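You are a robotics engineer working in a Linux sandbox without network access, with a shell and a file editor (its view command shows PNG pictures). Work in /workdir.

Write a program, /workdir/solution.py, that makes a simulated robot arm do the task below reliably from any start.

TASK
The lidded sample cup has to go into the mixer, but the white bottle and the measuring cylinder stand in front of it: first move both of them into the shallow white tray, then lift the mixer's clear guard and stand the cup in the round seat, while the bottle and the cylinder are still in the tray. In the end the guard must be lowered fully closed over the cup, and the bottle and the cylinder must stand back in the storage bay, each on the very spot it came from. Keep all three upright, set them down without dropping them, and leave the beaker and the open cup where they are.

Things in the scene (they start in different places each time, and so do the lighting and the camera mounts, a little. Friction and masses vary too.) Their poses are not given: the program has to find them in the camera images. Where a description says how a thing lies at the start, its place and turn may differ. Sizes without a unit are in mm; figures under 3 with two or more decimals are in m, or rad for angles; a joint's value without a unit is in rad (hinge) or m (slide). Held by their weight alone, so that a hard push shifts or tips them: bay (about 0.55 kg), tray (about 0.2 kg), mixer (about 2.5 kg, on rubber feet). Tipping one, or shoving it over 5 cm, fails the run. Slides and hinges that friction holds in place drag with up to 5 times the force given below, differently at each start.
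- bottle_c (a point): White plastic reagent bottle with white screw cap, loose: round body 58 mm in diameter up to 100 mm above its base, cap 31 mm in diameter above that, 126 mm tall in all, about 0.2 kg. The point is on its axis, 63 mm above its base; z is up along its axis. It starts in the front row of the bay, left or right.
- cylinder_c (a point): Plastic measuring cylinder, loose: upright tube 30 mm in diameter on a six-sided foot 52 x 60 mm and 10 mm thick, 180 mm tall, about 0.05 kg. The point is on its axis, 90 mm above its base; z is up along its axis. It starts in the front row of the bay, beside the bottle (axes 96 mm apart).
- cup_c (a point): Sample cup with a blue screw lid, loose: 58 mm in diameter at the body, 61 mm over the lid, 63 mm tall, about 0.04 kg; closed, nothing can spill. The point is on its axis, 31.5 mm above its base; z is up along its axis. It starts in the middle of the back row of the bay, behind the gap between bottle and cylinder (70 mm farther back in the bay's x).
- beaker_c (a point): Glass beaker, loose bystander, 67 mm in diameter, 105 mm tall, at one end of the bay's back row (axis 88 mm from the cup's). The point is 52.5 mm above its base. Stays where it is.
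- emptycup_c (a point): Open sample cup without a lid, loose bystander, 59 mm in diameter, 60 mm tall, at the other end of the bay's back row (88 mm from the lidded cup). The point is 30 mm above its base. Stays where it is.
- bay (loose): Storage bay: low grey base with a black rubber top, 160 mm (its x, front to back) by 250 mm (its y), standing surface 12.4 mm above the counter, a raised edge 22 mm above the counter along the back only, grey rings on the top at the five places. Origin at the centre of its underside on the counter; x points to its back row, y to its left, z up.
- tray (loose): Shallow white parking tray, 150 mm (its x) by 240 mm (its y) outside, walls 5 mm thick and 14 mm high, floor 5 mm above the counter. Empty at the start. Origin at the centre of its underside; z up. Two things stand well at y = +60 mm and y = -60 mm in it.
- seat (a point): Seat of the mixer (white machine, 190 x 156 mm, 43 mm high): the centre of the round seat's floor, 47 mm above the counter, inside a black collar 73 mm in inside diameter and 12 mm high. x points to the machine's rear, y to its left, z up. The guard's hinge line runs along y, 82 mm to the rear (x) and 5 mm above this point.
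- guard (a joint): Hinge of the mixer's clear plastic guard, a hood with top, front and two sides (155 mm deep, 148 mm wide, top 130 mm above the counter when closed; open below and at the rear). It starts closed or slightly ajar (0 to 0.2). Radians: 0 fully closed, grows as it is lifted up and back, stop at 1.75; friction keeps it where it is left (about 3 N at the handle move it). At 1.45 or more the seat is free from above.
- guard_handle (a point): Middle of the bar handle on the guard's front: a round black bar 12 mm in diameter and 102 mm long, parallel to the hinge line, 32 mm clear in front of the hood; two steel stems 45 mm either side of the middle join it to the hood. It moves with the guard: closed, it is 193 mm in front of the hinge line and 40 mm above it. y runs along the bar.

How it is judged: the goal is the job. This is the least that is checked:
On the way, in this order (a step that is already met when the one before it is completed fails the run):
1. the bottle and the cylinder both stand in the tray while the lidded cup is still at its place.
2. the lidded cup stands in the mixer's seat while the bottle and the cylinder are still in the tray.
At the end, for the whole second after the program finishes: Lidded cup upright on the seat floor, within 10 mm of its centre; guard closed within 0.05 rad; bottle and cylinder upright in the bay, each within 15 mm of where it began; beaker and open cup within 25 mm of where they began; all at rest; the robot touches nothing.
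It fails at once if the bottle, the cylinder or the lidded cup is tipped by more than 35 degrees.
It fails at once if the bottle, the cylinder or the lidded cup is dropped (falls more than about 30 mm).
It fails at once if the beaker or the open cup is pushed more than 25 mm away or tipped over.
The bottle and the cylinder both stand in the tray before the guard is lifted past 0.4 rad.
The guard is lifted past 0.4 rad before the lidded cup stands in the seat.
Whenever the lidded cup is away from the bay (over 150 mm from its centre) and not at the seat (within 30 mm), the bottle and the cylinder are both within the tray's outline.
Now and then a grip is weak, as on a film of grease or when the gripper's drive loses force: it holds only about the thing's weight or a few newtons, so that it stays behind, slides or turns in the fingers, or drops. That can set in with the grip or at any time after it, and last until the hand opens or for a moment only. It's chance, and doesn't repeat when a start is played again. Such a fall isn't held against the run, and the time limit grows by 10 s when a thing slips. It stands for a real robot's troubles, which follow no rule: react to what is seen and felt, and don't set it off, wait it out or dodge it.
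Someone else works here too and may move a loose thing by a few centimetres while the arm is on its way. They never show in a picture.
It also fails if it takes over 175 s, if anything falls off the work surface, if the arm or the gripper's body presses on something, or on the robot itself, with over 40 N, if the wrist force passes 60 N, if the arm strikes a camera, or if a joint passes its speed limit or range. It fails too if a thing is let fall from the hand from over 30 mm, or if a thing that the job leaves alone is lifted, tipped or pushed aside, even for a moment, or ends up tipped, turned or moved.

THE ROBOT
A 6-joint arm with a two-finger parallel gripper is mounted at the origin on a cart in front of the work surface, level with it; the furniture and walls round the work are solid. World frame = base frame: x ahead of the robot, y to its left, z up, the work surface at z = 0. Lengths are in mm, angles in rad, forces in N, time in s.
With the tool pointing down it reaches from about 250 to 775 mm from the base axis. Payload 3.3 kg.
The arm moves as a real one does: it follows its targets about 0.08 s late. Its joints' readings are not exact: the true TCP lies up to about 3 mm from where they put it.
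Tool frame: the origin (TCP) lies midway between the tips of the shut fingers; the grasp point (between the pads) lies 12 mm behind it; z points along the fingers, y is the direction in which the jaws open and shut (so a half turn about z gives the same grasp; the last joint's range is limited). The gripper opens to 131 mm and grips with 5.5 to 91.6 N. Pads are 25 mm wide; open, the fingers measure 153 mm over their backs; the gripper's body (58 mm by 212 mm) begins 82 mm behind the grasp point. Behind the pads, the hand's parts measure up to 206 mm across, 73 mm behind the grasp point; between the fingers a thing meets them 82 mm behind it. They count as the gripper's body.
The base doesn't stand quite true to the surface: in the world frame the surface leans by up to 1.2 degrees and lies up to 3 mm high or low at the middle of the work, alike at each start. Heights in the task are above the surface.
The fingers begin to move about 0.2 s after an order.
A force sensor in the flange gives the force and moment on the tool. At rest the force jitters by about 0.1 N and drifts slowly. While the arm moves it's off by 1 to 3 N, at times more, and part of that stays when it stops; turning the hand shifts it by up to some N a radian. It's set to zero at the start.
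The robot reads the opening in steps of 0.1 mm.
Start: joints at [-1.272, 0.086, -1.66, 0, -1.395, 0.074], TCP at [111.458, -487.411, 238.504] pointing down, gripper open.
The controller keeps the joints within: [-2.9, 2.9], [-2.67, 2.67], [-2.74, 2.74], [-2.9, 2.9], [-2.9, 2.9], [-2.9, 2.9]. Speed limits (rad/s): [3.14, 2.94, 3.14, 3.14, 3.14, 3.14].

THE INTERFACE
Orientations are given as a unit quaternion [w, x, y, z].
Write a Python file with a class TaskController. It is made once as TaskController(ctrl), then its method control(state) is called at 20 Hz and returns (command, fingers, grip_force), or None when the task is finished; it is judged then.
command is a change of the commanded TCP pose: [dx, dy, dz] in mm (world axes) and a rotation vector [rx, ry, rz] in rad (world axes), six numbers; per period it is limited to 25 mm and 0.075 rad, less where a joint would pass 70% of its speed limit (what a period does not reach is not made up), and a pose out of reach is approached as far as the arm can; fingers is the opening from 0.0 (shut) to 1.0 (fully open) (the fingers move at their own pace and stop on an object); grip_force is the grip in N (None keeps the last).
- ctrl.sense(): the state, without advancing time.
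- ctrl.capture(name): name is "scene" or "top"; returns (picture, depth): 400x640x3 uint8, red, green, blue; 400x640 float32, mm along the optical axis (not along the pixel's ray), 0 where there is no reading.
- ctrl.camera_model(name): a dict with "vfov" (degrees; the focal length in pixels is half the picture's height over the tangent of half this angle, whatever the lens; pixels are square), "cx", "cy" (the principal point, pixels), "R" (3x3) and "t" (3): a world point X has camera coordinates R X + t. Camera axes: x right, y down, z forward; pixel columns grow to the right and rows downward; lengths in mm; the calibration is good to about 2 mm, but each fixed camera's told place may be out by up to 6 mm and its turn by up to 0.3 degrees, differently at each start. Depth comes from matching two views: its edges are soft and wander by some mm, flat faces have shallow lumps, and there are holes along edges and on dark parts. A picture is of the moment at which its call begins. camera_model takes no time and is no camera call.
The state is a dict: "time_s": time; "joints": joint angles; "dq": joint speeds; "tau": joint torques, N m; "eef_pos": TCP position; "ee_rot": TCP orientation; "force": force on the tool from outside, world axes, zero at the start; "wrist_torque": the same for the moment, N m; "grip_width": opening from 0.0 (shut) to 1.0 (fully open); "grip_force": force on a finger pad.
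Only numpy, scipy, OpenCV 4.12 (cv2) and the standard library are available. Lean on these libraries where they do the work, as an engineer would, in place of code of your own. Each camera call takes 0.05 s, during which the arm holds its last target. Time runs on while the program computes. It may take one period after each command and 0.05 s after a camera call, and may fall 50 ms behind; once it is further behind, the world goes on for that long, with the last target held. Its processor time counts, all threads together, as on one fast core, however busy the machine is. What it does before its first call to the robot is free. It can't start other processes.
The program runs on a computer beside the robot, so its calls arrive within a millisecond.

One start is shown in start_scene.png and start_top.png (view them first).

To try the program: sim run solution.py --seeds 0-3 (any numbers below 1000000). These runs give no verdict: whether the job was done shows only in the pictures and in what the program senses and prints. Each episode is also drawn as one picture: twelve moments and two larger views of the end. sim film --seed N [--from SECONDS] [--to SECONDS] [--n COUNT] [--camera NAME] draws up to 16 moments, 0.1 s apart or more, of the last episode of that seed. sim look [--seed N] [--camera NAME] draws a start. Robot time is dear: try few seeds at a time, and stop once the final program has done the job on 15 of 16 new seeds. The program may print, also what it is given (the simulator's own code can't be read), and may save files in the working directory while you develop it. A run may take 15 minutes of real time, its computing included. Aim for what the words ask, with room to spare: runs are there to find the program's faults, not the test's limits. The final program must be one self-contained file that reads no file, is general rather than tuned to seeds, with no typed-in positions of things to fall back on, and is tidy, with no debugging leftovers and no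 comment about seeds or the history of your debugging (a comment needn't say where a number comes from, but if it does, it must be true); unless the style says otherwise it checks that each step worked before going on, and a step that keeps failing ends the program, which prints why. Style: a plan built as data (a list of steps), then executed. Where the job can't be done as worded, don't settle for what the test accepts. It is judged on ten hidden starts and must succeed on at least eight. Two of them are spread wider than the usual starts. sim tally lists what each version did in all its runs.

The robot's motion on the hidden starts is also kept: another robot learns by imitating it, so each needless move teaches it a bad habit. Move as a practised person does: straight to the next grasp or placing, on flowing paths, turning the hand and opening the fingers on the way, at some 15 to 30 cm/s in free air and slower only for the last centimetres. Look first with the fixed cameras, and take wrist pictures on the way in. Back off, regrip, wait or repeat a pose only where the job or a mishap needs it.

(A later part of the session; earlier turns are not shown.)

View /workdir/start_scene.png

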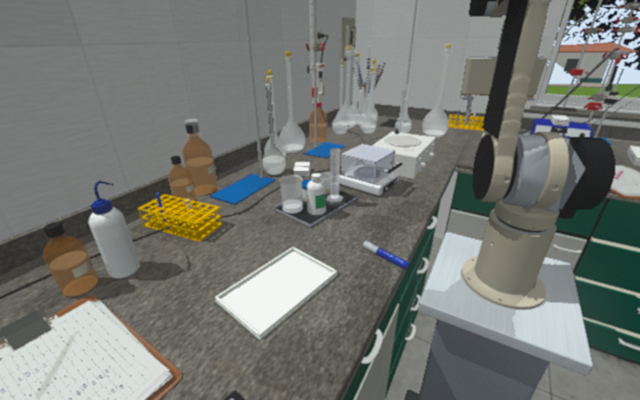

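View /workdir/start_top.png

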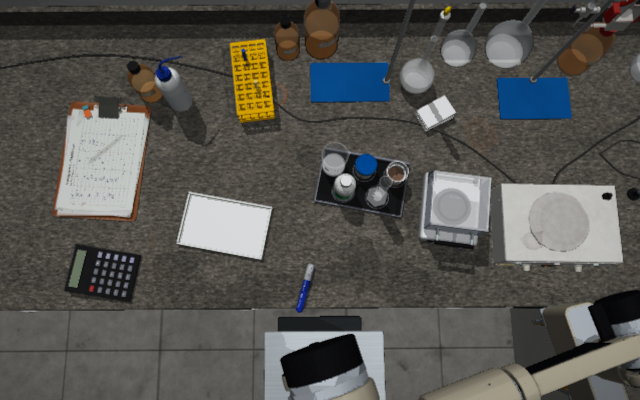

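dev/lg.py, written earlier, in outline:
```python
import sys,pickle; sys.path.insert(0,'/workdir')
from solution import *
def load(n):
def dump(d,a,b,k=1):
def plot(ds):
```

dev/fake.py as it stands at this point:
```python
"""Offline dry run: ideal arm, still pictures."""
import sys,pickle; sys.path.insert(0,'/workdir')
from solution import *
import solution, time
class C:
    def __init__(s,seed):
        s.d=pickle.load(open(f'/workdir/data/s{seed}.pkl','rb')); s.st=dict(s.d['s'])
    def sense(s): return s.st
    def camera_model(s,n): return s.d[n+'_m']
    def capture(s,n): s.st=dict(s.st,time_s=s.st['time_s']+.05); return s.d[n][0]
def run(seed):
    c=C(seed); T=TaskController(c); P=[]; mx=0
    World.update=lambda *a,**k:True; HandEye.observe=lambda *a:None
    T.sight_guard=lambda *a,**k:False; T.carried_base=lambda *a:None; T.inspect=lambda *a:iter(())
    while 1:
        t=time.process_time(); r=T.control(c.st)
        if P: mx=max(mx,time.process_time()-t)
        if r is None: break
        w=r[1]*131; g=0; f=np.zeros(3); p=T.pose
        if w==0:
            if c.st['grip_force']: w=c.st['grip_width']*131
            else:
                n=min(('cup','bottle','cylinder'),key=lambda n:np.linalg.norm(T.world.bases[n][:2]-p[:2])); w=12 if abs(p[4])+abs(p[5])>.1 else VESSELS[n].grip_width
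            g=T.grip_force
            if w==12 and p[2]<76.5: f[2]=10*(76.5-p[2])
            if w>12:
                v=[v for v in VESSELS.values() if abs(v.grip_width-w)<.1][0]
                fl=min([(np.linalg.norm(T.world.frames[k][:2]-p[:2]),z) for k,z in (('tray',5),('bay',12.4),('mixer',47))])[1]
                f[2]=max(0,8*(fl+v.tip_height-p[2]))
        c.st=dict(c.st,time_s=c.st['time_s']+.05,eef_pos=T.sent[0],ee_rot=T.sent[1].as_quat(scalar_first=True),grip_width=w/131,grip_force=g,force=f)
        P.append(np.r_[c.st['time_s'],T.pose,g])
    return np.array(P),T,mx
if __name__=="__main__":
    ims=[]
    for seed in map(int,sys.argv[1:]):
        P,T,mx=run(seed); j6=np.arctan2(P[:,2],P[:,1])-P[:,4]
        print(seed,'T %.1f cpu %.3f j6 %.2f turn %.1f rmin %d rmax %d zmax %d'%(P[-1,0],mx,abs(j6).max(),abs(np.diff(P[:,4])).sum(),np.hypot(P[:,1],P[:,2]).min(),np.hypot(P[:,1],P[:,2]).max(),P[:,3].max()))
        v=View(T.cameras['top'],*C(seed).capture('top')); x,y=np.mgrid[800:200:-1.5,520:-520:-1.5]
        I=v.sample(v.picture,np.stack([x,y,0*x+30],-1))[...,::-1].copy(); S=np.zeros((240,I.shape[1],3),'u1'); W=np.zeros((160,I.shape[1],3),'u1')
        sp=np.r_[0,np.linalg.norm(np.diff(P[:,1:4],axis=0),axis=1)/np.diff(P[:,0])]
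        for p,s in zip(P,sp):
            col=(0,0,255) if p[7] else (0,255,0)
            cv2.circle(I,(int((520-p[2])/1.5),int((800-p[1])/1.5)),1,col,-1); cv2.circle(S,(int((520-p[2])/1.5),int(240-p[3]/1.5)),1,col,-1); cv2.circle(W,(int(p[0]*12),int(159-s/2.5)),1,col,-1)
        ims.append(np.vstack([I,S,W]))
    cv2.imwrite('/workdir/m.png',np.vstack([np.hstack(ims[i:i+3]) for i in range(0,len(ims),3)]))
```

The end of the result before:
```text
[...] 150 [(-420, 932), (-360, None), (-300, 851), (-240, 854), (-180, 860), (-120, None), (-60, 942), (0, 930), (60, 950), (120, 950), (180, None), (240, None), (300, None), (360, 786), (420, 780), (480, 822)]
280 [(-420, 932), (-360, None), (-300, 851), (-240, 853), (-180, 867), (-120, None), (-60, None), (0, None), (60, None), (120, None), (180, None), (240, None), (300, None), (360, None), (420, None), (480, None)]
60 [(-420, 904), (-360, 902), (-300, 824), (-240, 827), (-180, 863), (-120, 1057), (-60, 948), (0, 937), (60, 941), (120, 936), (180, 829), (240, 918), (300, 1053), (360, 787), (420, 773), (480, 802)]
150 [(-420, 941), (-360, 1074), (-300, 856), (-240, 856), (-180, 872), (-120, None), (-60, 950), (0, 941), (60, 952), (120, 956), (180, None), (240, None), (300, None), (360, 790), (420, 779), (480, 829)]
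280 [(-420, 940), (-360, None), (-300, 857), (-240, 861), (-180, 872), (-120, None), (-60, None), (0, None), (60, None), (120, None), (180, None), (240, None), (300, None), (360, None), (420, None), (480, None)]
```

```bash
cd /workdir/dev; sed -i 's/v=\[v for v in VESSELS.values() if abs(v.grip_width-w)<.1\]\[0\]/v=VESSELS[T.world.held]/' fake.py; OMP_NUM_THREADS=1 python3 fake.py $(seq 0 23) | awk '{printf "%s ",$0; if(NR%2==0)print ""}'; cd ..; sim run dev/logged.py --seeds 2-7
```

```text
0 T 47.9 cpu 0.023 j6 2.54 turn 6.3 rmin 340 rmax 694 zmax 275 1 T 52.8 cpu 0.019 j6 1.97 turn 6.1 rmin 354 rmax 747 zmax 274 
2 T 46.8 cpu 0.023 j6 2.55 turn 6.3 rmin 389 rmax 693 zmax 274 3 T 53.3 cpu 0.019 j6 2.45 turn 6.3 rmin 320 rmax 674 zmax 275 
4 T 47.8 cpu 0.020 j6 2.40 turn 6.0 rmin 352 rmax 642 zmax 274 5 T 45.2 cpu 0.018 j6 2.41 turn 5.8 rmin 357 rmax 688 zmax 275 
6 T 45.0 cpu 0.018 j6 2.47 turn 5.7 rmin 369 rmax 676 zmax 274 7 T 48.6 cpu 0.019 j6 1.89 turn 5.7 rmin 345 rmax 744 zmax 274 
8 T 46.9 cpu 0.018 j6 2.43 turn 6.0 rmin 425 rmax 738 zmax 274 9 T 49.6 cpu 0.019 j6 2.44 turn 6.9 rmin 367 rmax 737 zmax 275 
10 T 48.4 cpu 0.017 j6 2.48 turn 6.3 rmin 344 rmax 749 zmax 275 11 T 46.4 cpu 0.018 j6 2.25 turn 5.8 rmin 413 rmax 743 zmax 274 
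12 T 48.6 cpu 0.019 j6 2.05 turn 6.8 rmin 340 rmax 757 zmax 275 13 T 49.5 cpu 0.017 j6 2.12 turn 5.2 rmin 336 rmax 699 zmax 275 
14 T 50.9 cpu 0.018 j6 2.16 turn 6.3 rmin 317 rmax 716 zmax 275 15 T 48.1 cpu 0.018 j6 2.32 turn 4.5 rmin 351 rmax 645 zmax 274 
16 T 48.9 cpu 0.020 j6 1.96 turn 4.7 rmin 414 rmax 755 zmax 275 17 T 47.1 cpu 0.019 j6 2.37 turn 5.3 rmin 349 rmax 643 zmax 274 
18 T 46.9 cpu 0.018 j6 2.37 turn 6.0 rmin 419 rmax 670 zmax 274 19 T 50.9 cpu 0.019 j6 2.12 turn 5.6 rmin 354 rmax 758 zmax 275 
20 T 46.8 cpu 0.019 j6 2.16 turn 6.5 rmin 398 rmax 735 zmax 274 21 T 46.5 cpu 0.015 j6 2.29 turn 5.0 rmin 409 rmax 708 zmax 274 
22 T 46.5 cpu 0.018 j6 2.42 turn 6.0 rmin 436 rmax 717 zmax 274 23 T 44.8 cpu 0.019 j6 2.46 turn 5.8 rmin 353 rmax 681 zmax 274 
seed 2: ran (50.97 s, 0.52 s of it while the program computed)
  peaks (forces smoothed over 0.04 s; joint_speed as a share of its limit): {'wrist_N': 27.29, 'joint_speed': 0.57}; upsets: ['tray was moved 19 mm at 5.9 s']
  printed:
       [6.9] top saw tray moved [ 1.678e+01 -1.040e+01 -1.000e-02]
       [21.9] top saw mixer moved [ 3.22 -0.47  0.  ]
       log 3785 handeye [-1.1 -3.   3.  -1.3 -0.4 -1.5]
seed 3: ran (57.72 s, 0.57 s of it while the program computed)
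  peaks (forces smoothed over 0.04 s; joint_speed as a share of its limit): {'wrist_N': 25.73, 'joint_speed': 0.38}; upsets: ['tray was moved 25 mm at 8.0 s']
  printed:
       [8.3] top saw tray moved [-1.302e+01  2.096e+01  1.000e-02]
       [24.5] top saw mixer moved [1.88 0.31 0.  ]
       log 0719 handeye [-2.  -0.7 -0.2  1.9 -0.3 -2.4]
seed 4: ran (52.05 s, 0.5 s of it while the program computed)
  peaks (forces smoothed over 0.04 s; joint_speed as a share of its limit): {'wrist_N': 22.21, 'joint_speed': 0.6}
  printed:
       [22.4] top saw mixer moved [ 4.64 11.48  0.  ]
       [23.9] top saw mixer moved [-4.86 -9.17  0.  ]
       [49.3] scene saw cylinder moved [-5.32 -0.19  0.  ]
       log 6803 handeye [ 2.7 -1.7  1.3  0.7 -1.3 -1.1]
seed 5: ran (55.43 s, 0.57 s of it while the program computed)
  peaks (forces smoothed over 0.04 s; joint_speed as a share of its limit): {'wrist_N': 19.82, 'joint_speed': 0.63}
  printed:
       [18.3] top saw mixer moved [ 5.56 -1.17  0.  ]
       [41.6] scene saw bottle moved [11.81 -2.73  0.  ]
    move bottle bay: it does not stand on its spot
       [46.4] scene saw bottle moved [ 4.39 -6.21  0.  ]
       [52.6] scene saw cylinder moved [ 2.56 -6.69  0.  ]
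       log 0142 handeye [-2.  -0.9  1.2  0.1 -0.2 -2.5]
seed 6: ran (50.27 s, 0.52 s of it while the program computed)
  peaks (forces smoothed over 0.04 s; joint_speed as a share of its limit): {'wrist_N': 31.65, 'joint_speed': 0.61}
  printed:
       [18.4] top saw mixer moved [5.88 0.39 0.  ]
       [41.2] scene saw bottle moved [6.91 0.02 0.  ]
       log 1378 handeye [-1.7 -2.8 -3.2  0.6  0.2 -2.4]
seed 7: ran (53.07 s, 0.52 s of it while the program computed)
  peaks (forces smoothed over 0.04 s; joint_speed as a share of its limit): {'wrist_N': 25.28, 'joint_speed': 0.6}
  printed:
       [21.2] top saw mixer moved [ 2.83 -0.35  0.  ]
       log 5931 handeye [ 0.6 -0.9  2.  -0.5 -0.1 -2.8]
seed 2 drawn, picture: /workdir/pics/film_38_2.png
seed 3 drawn, picture: /workdir/pics/film_38_3.png
seed 4 drawn, picture: /workdir/pics/film_38_4.png
seed 5 drawn, picture: /workdir/pics/film_38_5.png
seed 6 drawn, picture: /workdir/pics/film_38_6.png
seed 7 drawn, picture: /workdir/pics/film_38_7.png
6 run
```

```bash
cd /workdir/dev; python3 - <<'E'
from lg import *
ds=[load(n) for n in ('3785','0142','1378','5931')]; plot(ds)
dump(ds[2],14.6,18.6)
print(); dump(ds[2],27.5,32.2,2)
E
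```

View /workdir/m.png

```text
14.60 [332.8 316.3 153.4] [344.4 307.1 172.2] w36.0 g0.0 [-0.7  0.5  1.5] 
14.65 [332.9 317.4 143.5] [340.2 311.6 168.8] w36.0 g0.0 [-0.8 -0.2  1.6] 
14.70 [334.3 318.  133.3] [338.  314.9 163.5] w36.0 g0.0 [ 0.3 -0.4  2.7] 
14.75 [336.  318.3 124.9] [337.6 316.8 155.6] w36.0 g0.0 [-1.   0.2  2. ] 
14.80 [337.5 318.6 118.2] [338.3 317.7 145.6] w36.0 g0.0 [-0.3  0.4  0.6] 
14.85 [338.8 318.8 113. ] [338.8 318.1 135.4] w36.0 g0.0 [-0.8  0.  -0.4] 
14.90 [339.7 318.9 109. ] [339.6 318.1 126.7] w36.0 g0.0 [-0.9  0.2 -0.4] 
14.95 [340.5 319.  105.8] [340.7 318.  119.9] w36.0 g0.0 [-0.6 -0.9 -0.6] 
15.00 [341.1 319.1 103.4] [342.  318.2 114.9] w36.0 g0.0 [-0.5 -0.5  0.5] 
15.05 [341.6 319.2 101.5] [343.3 318.3 111. ] w36.0 g0.0 [-0.2 -0.4  0.5] 
15.10 [342.  319.2 100. ] [344.3 318.1 107.8] w36.0 g0.0 [0.5 0.5 0.5] 
15.15 [342.3 319.3  98.8] [345.  317.7 105.2] w36.0 g0.0 [0.7 0.6 0.6] 
15.20 [342.3 319.3  98.6] [345.5 317.4 103.1] w36.0 g0.0 [0.9 0.4 0.4] 
15.25 [342.3 319.3  98.6] [345.9 317.2 101.4] w36.0 g0.0 [0.5 0.2 0.4] 
15.30 [342.3 319.3  98.6] [345.8 316.9 100.7] w36.0 g0.0 [ 0.1 -0.2  0.4] 
15.40 [342.3 319.3  98.6] [345.9 316.6 100.2] w36.0 g0.0 [0.5 0.2 0.7] 
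15.45 [342.3 319.3  98.6] [346.1 316.6 100.2] w36.0 g0.0 [ 0.1 -0.   0.7] 
15.50 [342.3 319.3  98.6] [346.2 316.6 100.2] w31.0 g0.0 [ 0.5 -0.   0.9] 
15.55 [342.3 319.3  98.6] [346.  316.5  99.9] w21.6 g8.4 [-14.7  -1.4   5.5] 
15.60 [342.3 319.3  98.6] [345.4 316.   99.2] w16.7 g8.0 [-18.3  -2.    6.2] 
15.65 [342.3 319.3  98.6] [345.2 315.6  98.7] w11.8 g8.0 [ 2.2  0.7 -1.4] 
15.70 [342.3 319.3  98.6] [345.2 315.6  98.6] w11.6 g20.0 [-3.   1.   3.1] 
15.75 [342.6 319.3  99.7] [345.2 315.6  98.6] w11.6 g20.0 [-2.8  0.8  3.1] 0.12 1.3 [-3.4  0.7  1.1] [-0.1  0.   0. ]
15.80 [343.  319.4 101. ] [345.2 315.6  98.6] w11.6 g20.0 [-2.6  0.8  3.1] 0.12 1.4 [-3.2  0.8  1. ] [-0.1  0.   0. ]
15.85 [343.6 319.6 103.1] [345.3 315.5  98.6] w11.6 g20.0 [-5.4  2.3  4. ] 0.12 1.5 [-6.   2.2  1.9] [-0.3  0.1  0.1]
15.90 [344.4 319.8 106.1] [345.4 315.5  98.7] w11.6 g20.0 [-10.2   2.6  -0.5] 0.12 -4.3 [-9.   2.8  2.9] [-0.6  0.2  0.2]
15.95 [345.9 320.2 110.6] [345.6 315.3  99.2] w11.6 g20.0 [-6.5  3.7 -2.8] 0.12 -5.3 [-4.9  3.9  1.5] [-0.7  0.3  0.2]
16.00 [348.4 320.6 116.5] [346.2 315.1 100.7] w11.6 g20.0 [-4.5  3.7 -3.8] 0.13 -5.6 [-2.8  3.9  0.8] [-0.8  0.4  0.2]
16.05 [351.4 321.2 123.3] [347.3 315.  103.7] w11.6 g20.0 [-4.9  4.3 -4.1] 0.15 -6.1 [-2.9  4.6  0.8] [-0.8  0.5  0.3]
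16.10 [354.7 321.8 130.1] [349.  315.1 108.3] w11.6 g20.0 [-7.2  3.9 -3. ] 0.17 -5.9 [-5.2  4.3  1.8] [-1.   0.6  0.3]
16.15 [358.1 322.4 136.7] [351.4 315.5 114.5] w11.6 g20.0 [-9.8  2.1 -1.6] 0.21 -6.0 [-7.6  2.5  3.2] [-1.2  0.7  0.4]
16.20 [361.7 323.  143.2] [354.3 316.  121.3] w11.6 g20.0 [-10.9  -1.1   0. ] 0.25 -5.5 [-8.7 -0.7  4.3] [-1.5  0.7  0.5]
16.25 [365.4 323.5 149.6] [357.5 316.6 128.2] w11.6 g20.0 [-12.7  -1.2   1.7] 0.28 -5.2 [-10.4  -0.8   5.6] [-1.8  0.6  0.7]
16.30 [369.4 324.1 156. ] [360.9 317.1 134.9] w11.6 g20.0 [-14.6  -2.8   2.7] 0.32 -5.9 [-11.8  -2.3   7.1] [-2.3  0.6  1. ]
16.35 [373.6 324.7 162.1] [364.5 317.7 141.5] w11.6 g20.0 [-14.3  -1.4   2.9] 0.36 -6.0 [-11.2  -0.9   7.2] [-2.6  0.5  1.2]
16.40 [378.1 325.3 168. ] [368.7 318.4 148.4] w11.6 g20.0 [-11.4  -2.5   2.7] 0.40 -5.1 [-8.6 -2.1  6.2] [-2.9  0.5  1.4]
16.45 [383.  326.  173.7] [373.4 319.2 155.6] w11.6 g20.0 [-7.6 -2.1  0.6] 0.45 -5.0 [-4.7 -1.7  3.8] [-3.   0.4  1.5]
16.50 [388.1 326.7 179.1] [378.5 320.  162.8] w11.6 g20.0 [-6.5 -1.3 -0.2] 0.49 -5.1 [-3.4 -0.9  2.9] [-3.1  0.4  1.6]
16.55 [393.4 327.5 184.3] [383.7 320.8 169.3] w11.6 g20.0 [-5.9 -2.2  1.2] 0.53 -3.9 [-3.4 -1.8  3.3] [-3.2  0.4  1.7]
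16.60 [398.9 328.2 189.4] [388.7 321.6 175.1] w11.6 g20.0 [-7.9 -3.   2.3] 0.57 -4.8 [-4.7 -2.5  5. ] [-3.3  0.3  1.8]
16.65 [404.4 328.9 194.3] [393.7 322.3 180.5] w11.6 g20.0 [-10.   -4.1   5.7] 0.61 -4.3 [-7.  -3.6  8. ] [-3.6  0.2  2.1]
16.70 [410.2 329.7 199.1] [399.  323.2 185.6] w11.6 g20.0 [-11.1  -3.3   6. ] 0.65 -5.3 [-7.3 -2.7  8.8] [-3.8  0.1  2.4]
16.75 [416.1 330.5 203.5] [404.7 324.1 190.7] w11.6 g20.0 [-8.4 -2.2  4. ] 0.69 -4.8 [-4.8 -1.6  6.3] [-4.   0.   2.6]
16.80 [422.2 331.4 207.8] [410.5 325.  195.7] w11.6 g20.0 [-10.2  -1.5   6. ] 0.73 -5.3 [-6.1 -0.9  8.4] [-4.2 -0.   2.8]
16.85 [428.5 332.3 211.8] [416.6 325.9 200.5] w11.6 g20.0 [-7.1 -0.1  4.7] 0.76 -3.7 [-4.2  0.3  6.1] [-4.3  0.   3. ]
16.90 [434.9 333.3 215.5] [422.8 326.9 204.9] w11.6 g20.0 [-7.8 -0.3  5.9] 0.80 -4.0 [-4.6  0.1  7.3] [-4.4  0.   3.2]
16.95 [441.5 334.2 219. ] [429.1 327.8 209.1] w11.6 g20.0 [-7.8 -1.3  6. ] 0.84 -4.4 [-4.2 -0.8  7.5] [-4.6 -0.   3.5]
17.00 [448.2 335.2 222.2] [435.6 328.8 213. ] w11.6 g20.0 [-8.4 -1.7  5.3] 0.88 -5.6 [-3.7 -0.9  7.2] [-4.7 -0.   3.7]
17.05 [455.  336.2 225.2] [442.2 329.9 216.7] w11.6 g20.0 [-8.  -1.6  5. ] 0.92 -5.7 [-3.1 -0.9  6.7] [-4.8 -0.1  3.9]
17.10 [461.9 337.2 227.8] [448.9 330.9 220. ] w11.6 g20.0 [-6.3  0.   4.8] 0.96 -4.3 [-2.6  0.6  5.8] [-4.8 -0.1  4. ]
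17.15 [469.  338.2 230.1] [455.8 331.9 223.1] w11.6 g20.0 [-6.   0.5  3.3] 0.99 -4.7 [-1.8  1.1  4.3] [-4.9 -0.   4.1]
17.20 [476.1 339.3 232.1] [462.8 333.  226. ] w11.6 g20.0 [-5.2  0.3  3.1] 1.03 -4.2 [-1.4  0.9  3.8] [-4.9 -0.   4.2]
17.25 [483.3 340.4 233.8] [469.8 334.1 228.5] w11.6 g20.0 [-5.   1.2  3.4] 1.07 -4.0 [-1.4  1.7  3.9] [-4.9  0.   4.3]
17.30 [490.6 341.5 235.3] [477.  335.1 230.6] w11.6 g20.0 [-6.4  1.   4.4] 1.11 -5.2 [-1.6  1.7  5. ] [-5.   0.1  4.4]
17.35 [497.9 342.6 236.4] [484.2 336.2 232.4] w11.6 g20.0 [-5.9  1.1  2.7] 1.14 -5.2 [-1.   1.9  3.1] [-5.   0.1  4.5]
17.40 [505.3 343.7 237.3] [491.5 337.3 234. ] w11.6 g20.0 [-4.6  2.9  1.6] 1.18 -4.1 [-0.8  3.5  1.7] [-5.   0.2  4.5]
17.45 [512.7 344.8 237.8] [498.8 338.5 235.2] w11.6 g20.0 [-4.7  1.2  1.9] 1.22 -4.4 [-0.5  1.8  1.8] [-5.   0.2  4.5]
17.50 [520.1 345.9 238.1] [506.2 339.6 236.2] w11.6 g20.0 [-3.   2.   3.6] 1.26 -2.5 [-0.7  2.4  3.1] [-5.   0.2  4.6]
17.55 [527.5 347.  238.1] [513.6 340.7 236.9] w11.6 g20.0 [-3.2  1.1  1.7] 1.29 -3.1 [-0.3  1.5  1.2] [-5.   0.2  4.6]
17.60 [534.9 348.1 237.8] [521.1 341.8 237.3] w11.6 g20.0 [-4.3  0.9  2.9] 1.33 -4.2 [-0.3  1.5  2.3] [-5.   0.3  4.6]
17.65 [542.  349.1 237.2] [528.5 342.9 237.4] w11.6 g20.0 [-4.5  1.3  1.7] 1.37 -4.4 [-0.3  2.   1. ] [-5.   0.3  4.6]
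17.70 [547.9 350.  236.5] [535.9 344.  237.1] w11.6 g20.0 [-3.1  2.2  1.3] 1.41 -2.9 [-0.4  2.6  0.5] [-5.   0.3  4.6]
17.75 [552.7 350.7 235.8] [543.1 345.1 236.6] w11.6 g20.0 [-2.2  1.7  2.7] 1.44 -2.3 [-0.1  2.   1.8] [-5.   0.3  4.7]
17.80 [556.7 351.3 235.2] [549.8 346.1 235.9] w11.6 g20.0 [-2.4  1.6  3.3] 1.48 -2.6 [-0.   2.   2.3] [-5.   0.3  4.7]
17.85 [559.9 351.8 234.6] [555.3 347.  235.1] w11.6 g20.0 [-2.5  2.2  3.9] 1.51 -2.7 [0.  2.6 2.8] [-5.   0.4  4.7]
17.90 [562.5 352.2 234.1] [559.5 347.6 234.4] w11.6 g20.0 [-2.7  0.9  4.1] 1.53 -3.2 [0.3 1.3 2.8] [-5.   0.4  4.8]
17.95 [564.6 352.5 233.7] [562.7 348.1 233.9] w11.6 g20.0 [-3.3  1.4  2.4] 1.54 -3.5 [-0.1  1.9  1. ] [-5.   0.4  4.8]
18.00 [566.3 352.7 233.3] [565.3 348.5 233.4] w11.6 g20.0 [-3.7  1.2  1.9] 1.56 -3.8 [-0.2  1.7  0.5] [-5.   0.4  4.8]
18.05 [567.8 353.  232.9] [567.4 348.9 233.1] w11.6 g20.0 [-2.9  1.7  1. ] 1.57 -2.8 [-0.4  2.1 -0.3] [-5.   0.4  4.8]
18.10 [568.9 353.1 232.6] [569.1 349.1 232.8] w11.6 g20.0 [-3.1  0.6  0.3] 1.58 -2.9 [-0.4  1.  -1. ] [-5.   0.4  4.8]
18.15 [569.9 353.3 232.4] [570.6 349.4 232.6] w11.6 g20.0 [-3.2  0.7 -0.6] 1.58 -2.9 [-0.6  1.1 -1.9] [-5.   0.4  4.8]
18.20 [570.6 353.4 232.2] [571.8 349.5 232.4] w11.6 g20.0 [-3.7  0.8 -0.5] 1.59 -3.3 [-0.6  1.3 -1.9] [-5.   0.4  4.8]
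18.25 [571.3 353.5 232. ] [572.8 349.7 232.2] w11.6 g20.0 [-3.9  0.4 -1.3] 1.59 -3.4 [-0.8  0.9 -2.8] [-5.   0.4  4.7]
18.30 [571.3 353.5 232. ] [573.6 349.8 232. ] w11.6 g20.0 [-3.7  0.4 -1.1] 
18.35 [571.3 353.5 232. ] [574.2 350.  232.1] w11.6 g20.0 [-3.9  0.2 -1.1] 
18.45 [571.3 353.5 232. ] [574.7 350.1 232. ] w11.6 g20.0 [-4.   0.1 -2. ] 
18.50 [571.3 353.5 232. ] [574.7 350.1 232.1] w11.6 g20.0 [-4.2  0.  -2.3] 
18.55 [571.3 353.5 232. ] [575.  350.2 232.4] w16.6 g0.0 [ 0.2  0.2 -0. ] 
18.60 [571.1 353.4 233.1] [575.5 350.5 232.9] w25.9 g0.0 [0.4 0.1 0.1] 

27.55 [451.6 334.6 144.3] [450.9 330.3 113.6] w88.0 g0.0 [-3.6 -0.6 -1.4] 
27.65 [458.8 335.6 171.3] [452.4 331.9 137.7] w88.0 g0.0 [-2.5 -1.5 -1.8] 
27.75 [469.4 337.2 203.7] [458.2 334.4 165.6] w88.0 g0.0 [-4.7 -1.5 -0.2] 
27.90 [479.9 338.7 232.3] [472.5 337.7 205.8] w88.0 g0.0 [-2.4 -0.9  0.1] 
28.00 [488.  339.8 250. ] [479.4 338.  227.1] w88.0 g0.0 [-2.6 -2.5  0.5] 
28.10 [495.6 340.9 264.2] [488.6 339.7 247.3] w82.9 g0.0 [-2.   2.7  1.1] 
28.20 [503.  342.  272.8] [496.2 340.8 262.2] w62.7 g0.0 [-1.6  0.2  0.7] 
28.30 [510.3 343.1 275. ] [503.  341.5 272.3] w41.6 g0.0 [-0.4  0.1  2.3] 
28.40 [517.6 344.1 275.4] [509.2 341.7 275.9] w36.7 g0.0 [-1.6 -0.   1. ] 
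28.50 [525.4 345.2 275.6] [517.6 343.8 278. ] w36.1 g0.0 [-2.   0.5  1.2] 
28.60 [534.1 346.5 275.9] [525.5 345.2 278.8] w36.0 g0.0 [-1.2 -0.4 -0.4] 
28.70 [544.9 348.1 275.9] [533.8 346.3 279.9] w36.0 g0.0 [-1.1  0.7 -1.8] 
28.80 [557.2 349.8 272.6] [543.  347.1 281. ] w36.0 g0.0 [-0.5  0.3  0.2] 
28.90 [568.3 351.4 259.5] [554.1 348.3 278.4] w36.0 g0.0 [-0.5  0.9  1.4] 
29.00 [573.3 352.2 246.1] [566.6 350.6 269. ] w36.0 g0.0 [-1.1  0.3  0.2] 
29.10 [575.7 352.5 237.6] [574.9 352.4 255.1] w36.0 g0.0 [ 0.7  0.6 -0.6] 
29.20 [577.1 352.7 232.4] [577.9 351.5 242.4] w36.0 g0.0 [ 0.3  0.7 -0.9] 
29.30 [577.9 352.8 229.3] [579.6 350.6 235. ] w36.0 g0.0 [-0.4  0.5  0.1] 
29.40 [578.2 352.9 228.3] [581.1 350.3 231.6] w36.0 g0.0 [-0.1  0.2  0.4] 
29.55 [578.2 352.9 228.3] [581.9 349.9 229.5] w36.0 g0.0 [0.1 0.1 0.4] 
29.65 [578.2 352.9 228.3] [582.  349.9 229.5] w31.0 g0.0 [0.4 0.2 0.6] 
29.75 [578.2 352.9 228.3] [581.6 349.6 228.7] w11.8 g8.5 [-0.4  0.4 -1.2] 
29.85 [577.1 352.7 228.6] [581.7 349.6 228.6] w11.6 g20.0 [-1.  -0.   3.6] 1.61 -2.3 [0.6 0.3 2.4] [0. 0. 0.]
29.95 [573.8 352.3 229.5] [581.7 349.6 228.5] w11.5 g20.0 [-0.1  1.2  8.5] 1.61 -2.5 [1.7 1.5 7.2] [0.1 0.1 0.2]
30.05 [566.2 351.5 231.5] [581.5 349.2 228.6] w11.5 g20.0 [5.2 7.4 5.9] 1.61 4.1 [0.6 6.8 6.3] [0.1 0.4 0.7]
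30.15 [552.6 350.  233.8] [576.3 348.4 229.9] w11.5 g19.9 [6.  7.4 6.6] 1.58 4.9 [0.6 6.7 7. ] [0.2 0.8 1.2]
30.25 [537.8 348.3 235.2] [564.8 346.7 232.5] w11.5 g20.0 [5.9 6.7 9.3] 1.52 4.7 [0.7 6.  9.4] [0.2 1.3 1.8]
30.35 [523.  346.4 235.6] [549.7 344.5 234.9] w11.5 g20.0 [4.7 3.9 9.8] 1.45 3.8 [0.3 3.4 9.4] [0.2 1.5 2.4]
30.45 [508.2 344.4 234.9] [534.7 342.4 236.1] w11.5 g20.0 [ 3.7  2.7 11. ] 1.37 3.3 [-0.2  2.2 10.4] [0.2 1.7 3. ]
30.55 [493.5 342.3 232.9] [519.8 340.1 235.7] w11.5 g20.0 [4.  0.7 9.9] 1.29 4.0 [-0.6  0.2  8.9] [0.2 1.7 3.6]
30.65 [479.1 340.3 229.7] [504.8 337.9 233.7] w11.5 g20.0 [2.8 1.2 8.5] 1.22 3.4 [-1.2  0.7  7.4] [0.1 1.8 4. ]
30.75 [464.9 338.3 225.4] [490.  335.7 230.6] w11.5 g20.0 [2.9 0.3 7.4] 1.14 3.6 [-1.3 -0.2  6. ] [0.1 1.8 4.4]
30.85 [451.1 336.3 219.9] [475.5 333.5 226.3] w11.5 g20.0 [ 2.7 -0.1  8.2] 1.06 4.1 [-1.8 -0.7  6.3] [-0.   1.8  4.7]
30.95 [437.8 334.3 213.5] [461.4 331.4 220.9] w11.5 g20.0 [ 1.6 -2.   8. ] 0.99 3.3 [-2.1 -2.5  6.1] [-0.1  1.6  5.1]
31.05 [425.  332.4 205.9] [447.7 329.3 214.5] w11.5 g20.0 [ 1.7 -1.1  7.3] 0.91 3.7 [-2.2 -1.6  5. ] [-0.2  1.6  5.4]
31.15 [412.9 330.5 197.3] [434.6 327.3 207. ] w11.5 g20.0 [ 2.2 -3.2  6.6] 0.83 4.0 [-1.8 -3.7  4. ] [-0.4  1.4  5.6]
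31.25 [401.4 328.7 187.9] [422.1 325.3 198.5] w11.5 g20.0 [ 0.2 -1.   5.8] 0.76 2.5 [-2.5 -1.3  3.8] [-0.5  1.3  5.8]
31.35 [390.7 327.2 177.5] [410.3 323.5 189.2] w11.5 g20.0 [-1.2 -1.4  6.2] 0.68 1.9 [-3.3 -1.6  4.3] [-0.6  1.3  6. ]
31.45 [380.8 325.6 166.4] [399.2 321.8 178.9] w11.5 g20.0 [-0.7 -1.9  7.4] 0.60 3.4 [-3.9 -2.2  4.4] [-0.8  1.1  6.2]
31.55 [371.7 324.2 154.6] [388.8 320.2 167.9] w11.5 g20.0 [-2.4 -3.4  4.5] 0.53 0.5 [-3.4 -3.4  3.5] [-1.   1.   6.4]
31.65 [363.6 322.9 142.1] [379.4 318.7 156.1] w11.5 g20.0 [-1.7 -1.9  5.8] 0.45 2.5 [-3.8 -2.1  3.1] [-1.2  0.8  6.6]
31.75 [356.3 321.8 129.1] [370.8 317.4 143.7] w11.5 g20.0 [-3.  -2.7  6. ] 0.37 2.3 [-4.9 -2.9  3.4] [-1.5  0.7  6.8]
31.85 [350.3 320.8 115.9] [363.2 316.2 130.8] w11.5 g20.0 [-1.  -2.6  4.4] 0.30 2.3 [-2.7 -2.7  1.7] [-1.7  0.6  6.9]
31.95 [346.7 320.1 106. ] [357.3 315.4 119.1] w11.5 g20.0 [ 1.1 -5.1  2.6] 0.23 1.6 [-0.3 -5.2  0.5] [-1.7  0.4  6.9]
32.05 [344.6 319.5  99.3] [352.6 314.8 108.9] w11.5 g20.0 [ 2.6 -4.5  3.2] 0.17 2.8 [ 0.9 -4.7 -0.1] [-1.7  0.1  6.9]
32.15 [343.4 319.1  94.7] [349.9 314.3 101.3] w11.5 g20.0 [ 0.7 -4.8  3.3] 0.13 2.3 [-0.7 -4.9  0.5] [-1.7 -0.1  7. ]
```

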